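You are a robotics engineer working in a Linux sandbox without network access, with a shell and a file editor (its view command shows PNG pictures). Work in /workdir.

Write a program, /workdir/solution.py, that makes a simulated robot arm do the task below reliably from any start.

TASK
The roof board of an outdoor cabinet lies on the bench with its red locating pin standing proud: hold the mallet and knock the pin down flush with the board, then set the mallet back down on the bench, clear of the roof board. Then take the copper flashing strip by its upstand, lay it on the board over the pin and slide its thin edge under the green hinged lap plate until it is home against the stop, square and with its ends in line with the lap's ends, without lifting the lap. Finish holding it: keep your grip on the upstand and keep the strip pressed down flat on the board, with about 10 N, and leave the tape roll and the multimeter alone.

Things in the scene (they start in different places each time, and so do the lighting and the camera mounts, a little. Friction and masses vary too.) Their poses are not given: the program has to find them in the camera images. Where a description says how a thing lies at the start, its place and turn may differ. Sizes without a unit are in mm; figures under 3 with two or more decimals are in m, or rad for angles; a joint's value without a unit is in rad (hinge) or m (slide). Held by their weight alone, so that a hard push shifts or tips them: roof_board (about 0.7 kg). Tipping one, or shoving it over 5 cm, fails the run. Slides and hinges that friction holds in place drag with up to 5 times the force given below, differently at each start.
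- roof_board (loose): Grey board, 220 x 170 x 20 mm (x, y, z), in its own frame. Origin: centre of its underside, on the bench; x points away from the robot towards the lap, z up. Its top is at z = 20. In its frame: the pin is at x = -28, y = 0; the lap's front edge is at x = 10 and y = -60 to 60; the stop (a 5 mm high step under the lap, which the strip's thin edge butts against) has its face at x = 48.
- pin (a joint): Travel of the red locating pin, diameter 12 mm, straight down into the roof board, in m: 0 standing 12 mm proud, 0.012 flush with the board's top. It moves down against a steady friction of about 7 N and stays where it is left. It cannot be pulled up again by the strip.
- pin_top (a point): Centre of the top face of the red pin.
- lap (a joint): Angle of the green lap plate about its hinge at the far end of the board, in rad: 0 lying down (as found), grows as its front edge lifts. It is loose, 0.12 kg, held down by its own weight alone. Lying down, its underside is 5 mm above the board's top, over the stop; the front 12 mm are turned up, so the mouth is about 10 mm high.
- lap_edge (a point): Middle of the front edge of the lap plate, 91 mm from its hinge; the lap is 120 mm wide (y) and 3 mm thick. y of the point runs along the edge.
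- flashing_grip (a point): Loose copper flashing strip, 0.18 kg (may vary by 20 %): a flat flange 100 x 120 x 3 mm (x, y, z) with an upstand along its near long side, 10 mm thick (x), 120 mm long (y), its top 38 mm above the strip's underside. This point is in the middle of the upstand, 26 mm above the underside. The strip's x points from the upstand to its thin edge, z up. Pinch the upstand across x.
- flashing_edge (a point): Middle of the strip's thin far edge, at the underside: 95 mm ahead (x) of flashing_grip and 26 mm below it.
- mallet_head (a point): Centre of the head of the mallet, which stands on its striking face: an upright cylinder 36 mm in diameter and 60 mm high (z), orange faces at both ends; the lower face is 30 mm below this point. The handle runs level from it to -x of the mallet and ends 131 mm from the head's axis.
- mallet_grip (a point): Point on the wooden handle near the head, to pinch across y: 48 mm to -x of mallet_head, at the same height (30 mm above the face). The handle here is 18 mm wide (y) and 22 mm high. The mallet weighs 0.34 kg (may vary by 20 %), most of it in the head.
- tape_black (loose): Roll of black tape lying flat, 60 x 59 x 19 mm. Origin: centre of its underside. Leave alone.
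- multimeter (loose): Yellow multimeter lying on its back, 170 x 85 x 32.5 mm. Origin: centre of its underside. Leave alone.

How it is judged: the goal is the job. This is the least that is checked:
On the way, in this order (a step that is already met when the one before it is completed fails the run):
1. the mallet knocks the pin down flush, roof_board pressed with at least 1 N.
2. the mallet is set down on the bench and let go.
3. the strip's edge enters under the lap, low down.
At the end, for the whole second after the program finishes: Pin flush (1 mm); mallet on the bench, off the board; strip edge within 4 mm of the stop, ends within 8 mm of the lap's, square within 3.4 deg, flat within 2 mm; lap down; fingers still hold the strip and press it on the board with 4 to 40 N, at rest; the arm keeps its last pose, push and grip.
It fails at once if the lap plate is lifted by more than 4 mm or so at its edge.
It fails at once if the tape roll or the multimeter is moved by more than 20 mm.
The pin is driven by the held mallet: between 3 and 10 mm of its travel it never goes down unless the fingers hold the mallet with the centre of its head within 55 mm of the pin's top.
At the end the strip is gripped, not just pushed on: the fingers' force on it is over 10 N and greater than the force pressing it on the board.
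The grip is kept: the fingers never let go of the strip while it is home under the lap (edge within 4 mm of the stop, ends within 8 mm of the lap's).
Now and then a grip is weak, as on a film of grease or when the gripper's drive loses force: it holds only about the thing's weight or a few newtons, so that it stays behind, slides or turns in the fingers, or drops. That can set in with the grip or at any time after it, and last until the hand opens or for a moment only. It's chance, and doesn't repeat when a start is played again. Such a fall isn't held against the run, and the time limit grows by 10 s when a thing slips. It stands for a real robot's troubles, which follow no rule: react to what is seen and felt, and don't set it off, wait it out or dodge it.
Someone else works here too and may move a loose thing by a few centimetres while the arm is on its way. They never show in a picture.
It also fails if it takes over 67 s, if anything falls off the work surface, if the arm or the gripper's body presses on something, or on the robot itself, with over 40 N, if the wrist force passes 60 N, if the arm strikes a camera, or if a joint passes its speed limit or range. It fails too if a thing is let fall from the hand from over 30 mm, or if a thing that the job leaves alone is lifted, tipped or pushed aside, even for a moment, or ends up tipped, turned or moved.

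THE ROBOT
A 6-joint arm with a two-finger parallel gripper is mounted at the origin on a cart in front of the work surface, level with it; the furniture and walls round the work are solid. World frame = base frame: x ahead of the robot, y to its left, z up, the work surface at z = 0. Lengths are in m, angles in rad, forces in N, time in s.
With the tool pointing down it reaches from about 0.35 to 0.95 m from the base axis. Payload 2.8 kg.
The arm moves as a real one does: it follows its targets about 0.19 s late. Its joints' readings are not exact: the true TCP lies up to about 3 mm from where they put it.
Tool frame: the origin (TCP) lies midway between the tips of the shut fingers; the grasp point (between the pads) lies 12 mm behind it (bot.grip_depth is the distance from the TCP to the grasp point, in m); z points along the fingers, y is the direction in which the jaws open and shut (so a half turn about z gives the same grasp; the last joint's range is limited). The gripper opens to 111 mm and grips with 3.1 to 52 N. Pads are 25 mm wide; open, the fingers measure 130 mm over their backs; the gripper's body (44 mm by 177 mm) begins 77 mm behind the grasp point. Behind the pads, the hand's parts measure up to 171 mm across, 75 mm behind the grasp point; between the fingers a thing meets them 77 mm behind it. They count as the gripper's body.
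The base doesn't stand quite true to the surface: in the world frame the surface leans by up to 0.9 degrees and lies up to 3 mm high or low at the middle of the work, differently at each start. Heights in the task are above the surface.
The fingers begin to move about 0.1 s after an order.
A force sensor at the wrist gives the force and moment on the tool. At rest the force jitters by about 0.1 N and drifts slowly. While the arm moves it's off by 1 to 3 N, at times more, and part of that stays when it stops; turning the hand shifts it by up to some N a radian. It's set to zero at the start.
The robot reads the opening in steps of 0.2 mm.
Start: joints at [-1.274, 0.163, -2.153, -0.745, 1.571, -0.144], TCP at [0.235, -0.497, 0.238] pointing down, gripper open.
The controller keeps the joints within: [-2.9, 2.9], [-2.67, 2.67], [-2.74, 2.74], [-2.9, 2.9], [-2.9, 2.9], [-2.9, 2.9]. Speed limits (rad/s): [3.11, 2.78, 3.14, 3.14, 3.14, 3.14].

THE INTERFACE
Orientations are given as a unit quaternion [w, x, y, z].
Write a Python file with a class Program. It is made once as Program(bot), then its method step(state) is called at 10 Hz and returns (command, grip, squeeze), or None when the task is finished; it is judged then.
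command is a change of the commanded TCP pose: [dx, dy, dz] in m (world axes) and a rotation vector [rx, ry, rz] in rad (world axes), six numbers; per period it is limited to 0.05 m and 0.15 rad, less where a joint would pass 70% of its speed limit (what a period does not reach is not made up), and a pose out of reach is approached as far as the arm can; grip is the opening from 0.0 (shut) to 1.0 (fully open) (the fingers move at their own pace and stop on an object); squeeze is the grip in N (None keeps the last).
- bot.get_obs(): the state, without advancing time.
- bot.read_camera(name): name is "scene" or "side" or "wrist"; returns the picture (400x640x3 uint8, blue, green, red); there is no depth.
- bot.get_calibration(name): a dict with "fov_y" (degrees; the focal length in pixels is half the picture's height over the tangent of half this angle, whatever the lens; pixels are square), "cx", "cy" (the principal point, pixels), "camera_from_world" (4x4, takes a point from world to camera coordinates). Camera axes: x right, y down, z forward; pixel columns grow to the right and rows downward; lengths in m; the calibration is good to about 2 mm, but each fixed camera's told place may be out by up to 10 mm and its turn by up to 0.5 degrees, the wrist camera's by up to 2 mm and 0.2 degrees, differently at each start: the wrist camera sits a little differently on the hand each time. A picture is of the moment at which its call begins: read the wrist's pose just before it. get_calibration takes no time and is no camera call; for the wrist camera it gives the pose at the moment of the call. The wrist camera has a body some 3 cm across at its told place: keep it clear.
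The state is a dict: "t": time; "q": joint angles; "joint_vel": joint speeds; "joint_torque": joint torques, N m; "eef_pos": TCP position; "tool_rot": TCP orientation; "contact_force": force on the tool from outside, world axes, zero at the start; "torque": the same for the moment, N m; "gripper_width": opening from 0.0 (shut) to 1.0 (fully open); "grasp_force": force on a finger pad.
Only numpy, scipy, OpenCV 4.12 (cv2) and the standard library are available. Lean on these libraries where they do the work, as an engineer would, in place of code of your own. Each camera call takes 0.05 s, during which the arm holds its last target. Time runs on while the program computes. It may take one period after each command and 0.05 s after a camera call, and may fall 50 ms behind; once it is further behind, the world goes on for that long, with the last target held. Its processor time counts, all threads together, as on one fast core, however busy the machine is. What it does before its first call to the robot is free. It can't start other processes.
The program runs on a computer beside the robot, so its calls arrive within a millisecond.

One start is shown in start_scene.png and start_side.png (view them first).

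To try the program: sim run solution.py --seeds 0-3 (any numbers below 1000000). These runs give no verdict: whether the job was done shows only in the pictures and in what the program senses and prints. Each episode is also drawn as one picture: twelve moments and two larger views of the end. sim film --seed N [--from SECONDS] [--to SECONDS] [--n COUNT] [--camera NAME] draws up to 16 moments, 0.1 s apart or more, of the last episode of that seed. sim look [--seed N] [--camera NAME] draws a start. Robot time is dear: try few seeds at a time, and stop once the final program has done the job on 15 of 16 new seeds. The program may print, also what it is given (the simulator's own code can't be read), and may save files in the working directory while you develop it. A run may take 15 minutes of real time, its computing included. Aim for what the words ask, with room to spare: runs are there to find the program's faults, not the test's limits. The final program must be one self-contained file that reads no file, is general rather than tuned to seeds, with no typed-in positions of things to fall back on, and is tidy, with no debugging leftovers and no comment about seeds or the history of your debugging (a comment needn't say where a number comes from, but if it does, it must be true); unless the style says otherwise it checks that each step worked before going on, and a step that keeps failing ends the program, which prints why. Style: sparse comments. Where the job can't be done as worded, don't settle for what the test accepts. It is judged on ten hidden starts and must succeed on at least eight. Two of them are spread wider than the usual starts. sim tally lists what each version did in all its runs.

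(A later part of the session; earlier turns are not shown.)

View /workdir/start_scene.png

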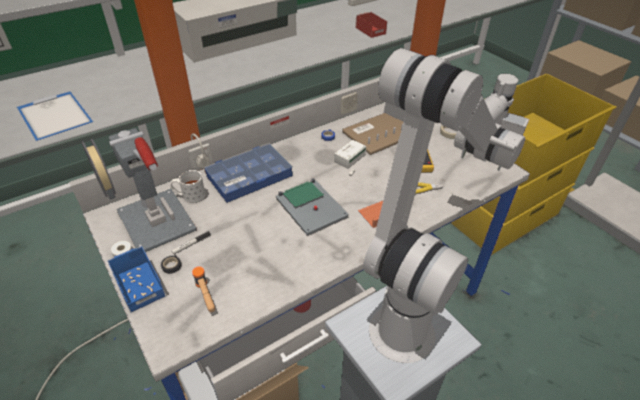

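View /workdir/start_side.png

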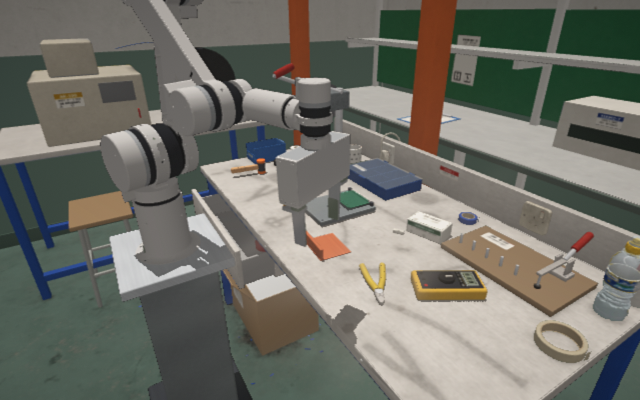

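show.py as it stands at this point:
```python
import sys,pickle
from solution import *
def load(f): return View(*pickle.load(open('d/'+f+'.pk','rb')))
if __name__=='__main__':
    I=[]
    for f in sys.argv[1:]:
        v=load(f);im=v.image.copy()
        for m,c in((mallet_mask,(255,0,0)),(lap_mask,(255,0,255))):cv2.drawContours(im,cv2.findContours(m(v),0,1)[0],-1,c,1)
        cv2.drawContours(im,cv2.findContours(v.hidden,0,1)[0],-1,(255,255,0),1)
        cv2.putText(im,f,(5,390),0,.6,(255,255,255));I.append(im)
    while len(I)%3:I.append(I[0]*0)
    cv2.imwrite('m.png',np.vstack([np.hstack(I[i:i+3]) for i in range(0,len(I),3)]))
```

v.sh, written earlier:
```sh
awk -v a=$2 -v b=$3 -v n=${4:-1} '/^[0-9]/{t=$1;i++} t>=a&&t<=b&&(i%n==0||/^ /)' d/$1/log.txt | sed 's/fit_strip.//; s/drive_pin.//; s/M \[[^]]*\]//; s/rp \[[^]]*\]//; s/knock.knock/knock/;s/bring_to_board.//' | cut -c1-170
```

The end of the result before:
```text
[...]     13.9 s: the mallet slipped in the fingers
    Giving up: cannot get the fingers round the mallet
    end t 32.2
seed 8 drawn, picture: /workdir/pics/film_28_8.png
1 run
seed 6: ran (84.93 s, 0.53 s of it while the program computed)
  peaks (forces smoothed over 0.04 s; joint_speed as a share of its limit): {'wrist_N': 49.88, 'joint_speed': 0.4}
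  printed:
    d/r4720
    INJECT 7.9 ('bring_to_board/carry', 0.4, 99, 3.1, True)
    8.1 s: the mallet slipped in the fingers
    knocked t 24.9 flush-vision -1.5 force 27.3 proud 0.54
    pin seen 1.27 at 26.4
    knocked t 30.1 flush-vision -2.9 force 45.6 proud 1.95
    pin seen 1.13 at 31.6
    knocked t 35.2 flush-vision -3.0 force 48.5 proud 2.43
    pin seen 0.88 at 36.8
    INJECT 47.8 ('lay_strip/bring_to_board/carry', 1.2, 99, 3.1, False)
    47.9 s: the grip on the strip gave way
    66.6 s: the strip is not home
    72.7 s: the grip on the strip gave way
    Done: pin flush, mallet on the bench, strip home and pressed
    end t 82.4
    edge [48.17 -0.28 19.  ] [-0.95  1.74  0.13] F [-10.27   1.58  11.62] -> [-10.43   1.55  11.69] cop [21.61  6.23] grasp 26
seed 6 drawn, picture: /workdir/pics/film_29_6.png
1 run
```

```bash
cd /workdir; sh v.sh r2015 7 33 2; python3 show.py $(ls d/r2015/*.pk | sed 's/^d.//;s/.pk//' | awk -F/ '$2>13.5' | head -12)
```

View /workdir/m.png

```text
7.19 pick/close cmd [ 461.28 -211.36   15.12] err [ 0.63 -0.39  0.82] F [-0.5   1.47  0.43]  g 0 18.3
   HELD 0.97 [-0.17 -0.84  0.29] [ 0.04  0.65 -0.01] world [ 495.8  -206.65   -0.59] [-0.02  1.    9.18]
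7.39 pick/move cmd [ 461.28 -211.36   18.62] err [ 0.68 -0.38 -2.67] F [ 0.22 -0.16 -0.86]  g 39 17.9
7.64 pick/move cmd [ 461.28 -211.36   29.12] err [  0.75  -0.41 -12.97] F [ 0.03  1.27 -2.13]  g 17 17.9
7.84 pick/move cmd [ 461.28 -211.36   29.12] err [ 1.75 -1.11 -3.37] F [-0.49  1.79 -0.99]  g 17 17.9
   LOST 0.96 [ -0.87  -0.09 -15.21] [ 0.08  0.23 -0.31]
8.04 recover cmd [ 463.1  -212.55   31.13] err [0. 0. 0.] F [ 0.75 -1.26  0.84]  g 17 17.9
8.29 recover cmd [ 463.1  -212.55   31.13] err [-0.65  0.43 -0.53] F [ 0.96 -1.5   1.21]  g 17 17.9
8.49 recover/release cmd [ 463.1  -212.55   31.13] err [-0.66  0.46 -0.53] F [ 1.19 -1.15  1.09]  g 17 17.9
8.80 recover/release cmd [ 463.1  -212.55   31.13] err [-0.54  0.39 -0.23] F [ 0.57  0.28 -0.18]  g 0 25.4
9.00 pick/rise/move cmd [ 463.1  -212.55   35.14] err [-0.33  0.22 -3.78] F [ 0.58  0.25 -0.05]  g 0 47.5
9.20 pick/rise/move cmd [ 463.1  -212.55   61.04] err [  0.83  -0.55 -26.87] F [ 0.38  0.02 -0.31]  g 0 50.0
9.40 pick/rise/move cmd [ 463.1  -212.55   86.95] err [  0.64  -0.41 -35.83] F [ 2.05  0.16 -0.43]  g 0 50.0
9.60 pick/move cmd [ 461.4  -212.77   90.96] err [  3.75  -1.12 -10.57] F [0.8  1.04 1.46]  g 0 50.0
9.80 pick/move cmd [ 461.4  -212.77   90.96] err [ 2.11 -0.02  1.21] F [ 0.95 -0.07  0.83]  g 0 50.0
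   SPOT mallet True 0.95 [ 496.64 -207.66   -0.21] [-0.13  0.2   9.14] 
10.00 pick/move cmd [ 461.43 -212.79   87.24] err [-0.35  1.43  2.91] F [ 0.69  0.06 -0.22]  g 0 50.0
10.25 pick/move cmd [ 461.66 -212.92   61.74] err [-1.34  0.75 27.96] F [0.58 0.47 0.18]  g 0 50.0
10.45 pick/move cmd [ 461.95 -213.08   29.94] err [ 1.09 -0.9  46.47] F [ 0.6  -0.01  0.21]  g 0 50.0
10.65 pick/move cmd [ 462.08 -213.16   15.79] err [-1.6   0.81 27.39] F [0.58 1.04 0.5 ]  g 0 50.0
10.85 pick/move cmd [ 462.08 -213.16   15.79] err [-2.9   1.66  3.8 ] F [-0.21  0.4  -0.79]  g 0 50.0
11.05 pick/move/settle cmd [ 462.08 -213.16   15.79] err [-0.29 -0.07  1.75] F [ 0.61  0.36 -0.27]  g 0 50.0
   SPOT mallet True 0.95 [ 496.36 -207.16   -1.04] [-0.14  0.34  9.24] 
11.30 pick/move cmd [ 461.8  -212.71   14.96] err [ 0.76 -1.03  2.55] F [0.66 0.61 0.08]  g 0 50.0
11.50 pick/move cmd [ 461.8  -212.71   14.96] err [ 0.29 -0.71  0.93] F [ 0.71  0.34 -0.49]  g 0 50.0
11.70 pick/close cmd [ 461.8  -212.71   14.96] err [ 0.26 -0.72  0.73] F [ 0.55 -0.02 -0.05]  g 0 50.0
11.90 pick/close cmd [ 461.8  -212.71   14.96] err [ 0.3  -0.78  0.77] F [ 0.32  0.12 -0.15]  g 0 30.5
12.10 pick/close cmd [ 461.8  -212.71   14.96] err [ 0.29 -0.73  0.76] F [-0.07 -0.11 -0.75]  g 52 17.7
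   HELD 0.97 [-0.14 -0.84  0.4 ] [0.01 0.63 0.02] world [ 496.35 -207.97   -0.64] [0.   0.97 9.21]
12.35 pick/move cmd [ 461.8  -212.71   25.46] err [ 0.28 -0.72 -9.76] F [ 0.06  0.23 -0.91]  g 52 17.7
12.55 pick/move cmd [ 461.8  -212.71   28.96] err [  0.21  -0.65 -10.6 ] F [ 0.22  0.79 -5.43]  g 52 17.7
12.75 pick/move cmd [ 461.8  -212.71   28.96] err [ 2.62 -2.3   1.68] F [ 0.81  0.24 -3.3 ]  g 52 17.7
   HELD 0.96 [-0.07  0.03 -0.06] [0.02 0.13 0.01] world [ 497.7  -208.94   14.57] [-0.17  0.9   9.23]
13.00 knock/carry cmd [ 458.81 -196.79   28.59] err [  3.6  -16.86   1.55] F [ 1.12 -0.05 -4.23]  g 52 17.7 proud 12.00
   HELD 0.97 [ 0.01  0.04 -0.  ] [ 0.02 -0.02  0.01] world [ 491.83 -200.1    11.78] [0.27 1.34 8.83]
13.20 knock/carry cmd [ 450.78 -154.08   55.37] err [  6.91 -51.33 -27.01] F [ 0.24 -1.09 -5.04]  g 52 17.7 proud 12.00
13.45 knock/carry cmd [440.27 -98.14  55.08] err [ 11.61 -71.06 -11.19] F [ 0.02 -1.1  -3.03]  g 52 17.7 proud 12.00
   HELD 0.96 [-0.    0.08 -0.07] [ 0.02 -0.05  0.01] world [ 484.33 -142.98   38.  ] [-0.27  0.49  8.11]
13.70 knock/carry cmd [430.6  -46.74  54.81] err [ 13.   -65.     2.57] F [ 1.27  0.57 -3.99]  g 52 17.9 proud 12.00
   LOST 0.56 [ -6.53 -15.11 -12.36] [ 17.85  -3.39 -31.73]
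13.90 recover cmd [437.2  -68.58  60.69] err [0. 0. 0.] F [ 2.   -0.99  0.65]  g 52 39.8
14.15 recover cmd [437.2  -68.58  60.69] err [-6.06 22.73 -2.08] F [-1.73  1.36 -0.31]  g 52 23.2
14.35 recover/lower_slipped/touch_down cmd [437.2  -68.58  59.69] err [-1.02  2.98  1.34] F [0. 0. 0.]  g 0 7.7
14.68 recover/lower_slipped/touch_down cmd [437.2  -68.58  57.69] err [ 0.12 -0.04  3.69] F [-0.13  0.01 -0.56]  g 0 0.4
14.88 recover/lower_slipped/touch_down cmd [437.2  -68.58  55.69] err [ 0.08 -0.27  4.7 ] F [-0.3  -0.24 -1.5 ]  g 0 0.4
15.08 recover/lower_slipped/touch_down cmd [437.2  -68.58  53.69] err [-0.17 -0.29  3.38] F [ 0.15 -0.41 -0.38]  g 0 0.4
15.28 recover/lower_slipped/touch_down cmd [437.2  -68.58  51.69] err [-0.02 -0.39  3.27] F [ 0.62  0.31 -0.3 ]  g 0 0.4
15.48 recover/lower_slipped/touch_down cmd [437.2  -68.58  49.69] err [ 0.15 -0.44  3.47] F [-0.5   0.6   1.52]  g 52 0.4
15.68 recover/release cmd [437.2  -68.58  49.69] err [ 0.57 -0.56  1.92] F [-1.65  1.39  8.6 ]  g 5 0.4
15.88 recover/release cmd [437.2  -68.58  49.69] err [ 0.67 -0.96  1.16] F [-0.5   0.71  3.12]  g 2 19.7
16.08 pick/rise/move cmd [437.2  -68.58  64.44] err [  0.54  -0.94 -13.78] F [-0.06 -0.45  0.3 ]  g 0 44.2
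16.28 pick/rise/move cmd [437.2  -68.58  97.58] err [ -1.09  -0.38 -43.36] F [-0.43 -0.26 -1.98]  g 0 50.0
16.48 pick/rise/move cmd [437.2  -68.58 124.15] err [  0.06  -0.76 -42.04] F [-0.5   2.   -1.35]  g 0 50.0
16.68 pick/move cmd [437.43 -68.8  128.03] err [  0.5   -0.73 -13.7 ] F [-0.34 -0.29  0.4 ]  g 0 50.0
16.88 pick/move cmd [437.65 -69.03 128.03] err [ 0.17 -0.52 -0.93] F [ 0.31  0.37 -0.5 ]  g 0 50.0
17.08 pick/move cmd [437.65 -69.03 128.03] err [ 0.01 -0.86 -0.3 ] F [ 0.04  0.06 -0.13]  g 0 50.0
   SPOT mallet True 0.79 [ 458.31 -110.9    13.96] [  0.1    0.09 -19.34] TOPPLED
17.28 pick/move cmd [436.7  -71.01 125.88] err [0.62 0.95 1.94] F [ 0.12  0.18 -0.61]  g 0 50.0
18.05 pick/move cmd [430.52 -83.85 111.99] err [ 7.14 13.48 16.67] F [ 0.18  0.36 -0.91]  g 0 50.0
18.25 pick/move cmd [424.34 -96.69  98.11] err [14.76 18.85 26.2 ] F [-0.03 -0.4   0.31]  g 0 50.0
18.45 pick/move cmd [423.39 -98.68  95.96] err [ 8.53  8.16 11.88] F [-0.22 -1.39 -0.06]  g 0 50.0
18.65 pick/move cmd [423.39 -98.68  95.96] err [4.62 1.86 4.08] F [ 0.46 -0.11 -0.45]  g 0 50.0
   SPOT mallet True 0.78 [ 457.67 -113.85   18.27] [  0.01   0.06 -21.61] TOPPLED
18.85 pick/move cmd [423.38 -98.78  91.22] err [2.17 0.27 7.39] F [-0.19  0.04 -0.11]  g 0 50.0
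19.50 pick/move cmd [423.33 -99.45  60.61] err [ 1.2  -0.2  35.03] F [-0.06  0.18 -0.17]  g 0 50.0
19.70 pick/move cmd [ 423.27 -100.12   30.  ] err [ 2.59 -0.54 46.36] F [-0.53  2.46  1.69]  g 0 50.0
19.90 pick/move cmd [ 423.27 -100.22   25.27] err [-2.12  0.85 15.31] F [-0.97 -0.16  1.38]  g 0 50.0
20.10 pick/move cmd [ 423.27 -100.22   25.27] err [-6.08  2.26 -1.58] F [-0.47  0.09 -0.38]  g 0 50.0
   SPOT mallet True 0.61 [ 457.27 -113.3    11.14] [  0.12   0.08 -22.55] TOPPLED
20.30 pick/rise/move cmd [ 423.27 -100.22   29.81] err [-1.12  0.08 -3.76] F [-0.17 -0.72  0.11]  g 0 50.0
20.99 pick/rise/move cmd [ 423.27 -100.22   59.2 ] err [  0.5   -0.66 -32.09] F [-0.82 -0.73 -0.28]  g 0 50.0
21.19 pick/rise/move cmd [ 423.27 -100.22   88.59] err [  2.32  -1.44 -43.47] F [ 0.55 -1.39 -0.82]  g 0 50.0
21.39 pick/move cmd [423.08 -99.15  93.14] err [  5.87  -4.05 -13.48] F [-0.49 -0.28 -0.42]  g 0 50.0
21.59 pick/move cmd [423.08 -99.15  93.14] err [ 5.25 -3.74  2.05] F [-1.06 -0.16 -0.64]  g 0 50.0
   SPOT mallet True 0.77 [ 457.43 -114.15   16.73] [  0.04   0.07 -22.11] TOPPLED
21.79 pick/move cmd [423.09 -99.22  88.49] err [ 0.84 -1.73  3.96] F [-0.6  -0.33 -0.02]  g 0 50.0
22.49 pick/move cmd [423.12 -99.69  58.43] err [-0.02 -0.87 34.83] F [-0.23 -0.   -0.71]  g 0 50.0
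22.69 pick/move cmd [ 423.15 -100.16   28.38] err [ 2.35 -1.46 47.27] F [-0.11  0.23 -1.04]  g 0 50.0
22.89 pick/move cmd [ 423.15 -100.23   23.73] err [-2.5   0.74 16.39] F [-0.27 -0.13 -2.42]  g 0 50.0
23.09 pick/move cmd [ 423.15 -100.23   23.73] err [-5.39  2.03  0.18] F [-0.92 -0.09 -0.79]  g 0 50.0
   SPOT mallet True 0.61 [ 457.27 -113.34   10.92] [  0.1    0.08 -22.72] TOPPLED
23.29 pick/rise/move cmd [ 423.15 -100.23   28.36] err [-0.18 -0.29 -2.1 ] F [-0.27  0.02 -0.46]  g 0 50.0
24.02 pick/rise/move cmd [ 423.15 -100.23   58.32] err [  0.2   -0.49 -33.26] F [-0.51 -0.91 -0.5 ]  g 0 50.0
24.22 pick/rise/move cmd [ 423.15 -100.23   88.28] err [  2.58  -1.53 -44.29] F [-0.15 -0.21 -0.95]  g 0 50.0
24.42 pick/move cmd [423.12 -99.08  92.92] err [  5.52  -3.93 -14.02] F [-1.09  0.67  0.35]  g 0 50.0
24.62 pick/move cmd [423.12 -99.08  92.92] err [ 4.93 -3.67  1.82] F [0.73 0.   0.01]  g 0 50.0
   SPOT mallet True 0.78 [ 457.35 -114.05   16.83] [  0.04   0.07 -22.14] TOPPLED
24.82 pick/move cmd [423.12 -99.15  88.29] err [ 0.93 -1.68  3.88] F [-0.52 -0.69  0.  ]  g 0 50.0
25.48 pick/move cmd [423.1  -99.6   58.38] err [ 0.24  0.02 34.66] F [-0.27  0.71 -1.04]  g 0 50.0
25.68 pick/move cmd [ 423.08 -100.04   28.46] err [ 2.6  -0.55 47.05] F [ 0.46 -0.27  1.56]  g 0 50.0
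25.88 pick/move cmd [ 423.08 -100.11   23.83] err [-2.16  1.59 16.35] F [ 0.19 -0.89  0.17]  g 0 50.0
26.07 pick/move cmd [ 423.08 -100.11   23.83] err [-5.18  2.9   0.18] F [-0.2  -0.2  -0.75]  g 0 50.0
   SPOT mallet True 0.63 [ 457.25 -113.33   10.75] [  0.12   0.07 -22.6 ] TOPPLED
26.27 pick/rise/move cmd [ 423.08 -100.11   28.45] err [ 0.03  0.63 -2.08] F [-0.04 -0.57 -0.43]  g 0 50.0
26.98 pick/rise/move cmd [ 423.08 -100.11   58.29] err [  0.37   0.22 -33.09] F [-0.47 -0.31 -0.5 ]  g 0 50.0
27.18 pick/rise/move cmd [ 423.08 -100.11   88.13] err [  2.55  -1.43 -44.14] F [ 0.66 -0.27 -0.51]  g 0 50.0
27.38 pick/move cmd [423.07 -99.15  92.75] err [  5.53  -3.69 -13.96] F [ 0.97 -0.56 -1.22]  g 0 50.0
27.57 pick/move cmd [423.07 -99.15  92.75] err [ 4.95 -3.45  1.83] F [-0.37 -0.56 -0.21]  g 0 50.0
   SPOT mallet True 0.77 [ 457.32 -113.96   16.63] [  0.04   0.07 -22.06] TOPPLED
27.77 pick/move cmd [423.07 -99.21  88.12] err [ 0.91 -1.61  3.85] F [-0.38  0.34 -0.23]  g 0 50.0
28.46 pick/move cmd [423.05 -99.61  58.19] err [ 0.09 -0.83 34.72] F [-0.85  0.09 -0.5 ]  g 0 50.0
28.66 pick/move cmd [ 423.03 -100.01   28.26] err [ 2.38 -1.42 47.07] F [ 0.62  0.31 -1.25]  g 0 50.0
28.86 pick/move cmd [ 423.02 -100.07   23.63] err [-2.41  0.75 16.34] F [ 0.6   0.47 -1.27]  g 0 50.0
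29.06 pick/move cmd [ 423.02 -100.07   23.63] err [-5.41  2.07  0.16] F [-0.06 -0.92 -1.5 ]  g 0 50.0
   SPOT mallet True 0.61 [ 457.19 -113.47   11.48] [  0.12   0.08 -22.87] TOPPLED
29.26 pick/rise/move cmd [ 423.02 -100.07   28.31] err [-0.2  -0.25 -2.15] F [-0.24 -0.34 -0.4 ]  g 0 50.0
29.95 pick/rise/move cmd [ 423.02 -100.07   58.56] err [  0.22  -0.38 -33.57] F [-0.76 -0.16 -0.49]  g 0 50.0
30.15 pick/rise/move cmd [ 423.02 -100.07   88.8 ] err [  2.61  -1.46 -44.7 ] F [ 0.49  0.3  -0.97]  g 0 50.0
30.35 pick/move cmd [423.09 -99.13  93.48] err [  5.43  -3.66 -14.14] F [-1.07  0.21  0.53]  g 0 50.0
30.55 pick/move cmd [423.09 -99.13  93.48] err [ 4.76 -3.37  1.79] F [ 0.3  -0.36 -0.13]  g 0 50.0
   SPOT mallet True 0.78 [ 457.34 -114.15   17.31] [  0.05   0.07 -22.2 ] TOPPLED
30.75 pick/move cmd [423.09 -99.2   88.85] err [ 1.19 -1.73  4.03] F [ 0.31 -0.5  -0.96]  g 0 50.0
31.42 pick/move cmd [423.08 -99.66  58.89] err [ 0.28  0.05 34.73] F [-0.43 -0.91 -0.98]  g 0 50.0
31.62 pick/move cmd [ 423.08 -100.11   28.94] err [ 2.58 -0.52 47.1 ] F [2.03 0.99 0.04]  g 0 50.0
31.82 pick/move cmd [ 423.08 -100.18   24.31] err [-2.1   1.63 16.38] F [ 0.1   1.24 -1.02]  g 0 50.0
32.02 pick/move cmd [ 423.08 -100.18   24.31] err [-5.22  2.98  0.13] F [ 0.07  0.03 -1.18]  g 0 50.0
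   SPOT mallet True 0.63 [ 457.15 -113.29   11.07] [  0.11   0.08 -22.62] TOPPLED
32.22  cmd [ 423.08 -100.18   24.31] err [0.06 0.65 2.55] F [-0.08 -0.65  0.29]  g 0 50.0
32.92  cmd [ 423.08 -100.18   24.31] err [0.21 0.06 0.69] F [-0.52 -0.42 -0.39]  g 0 50.0
```

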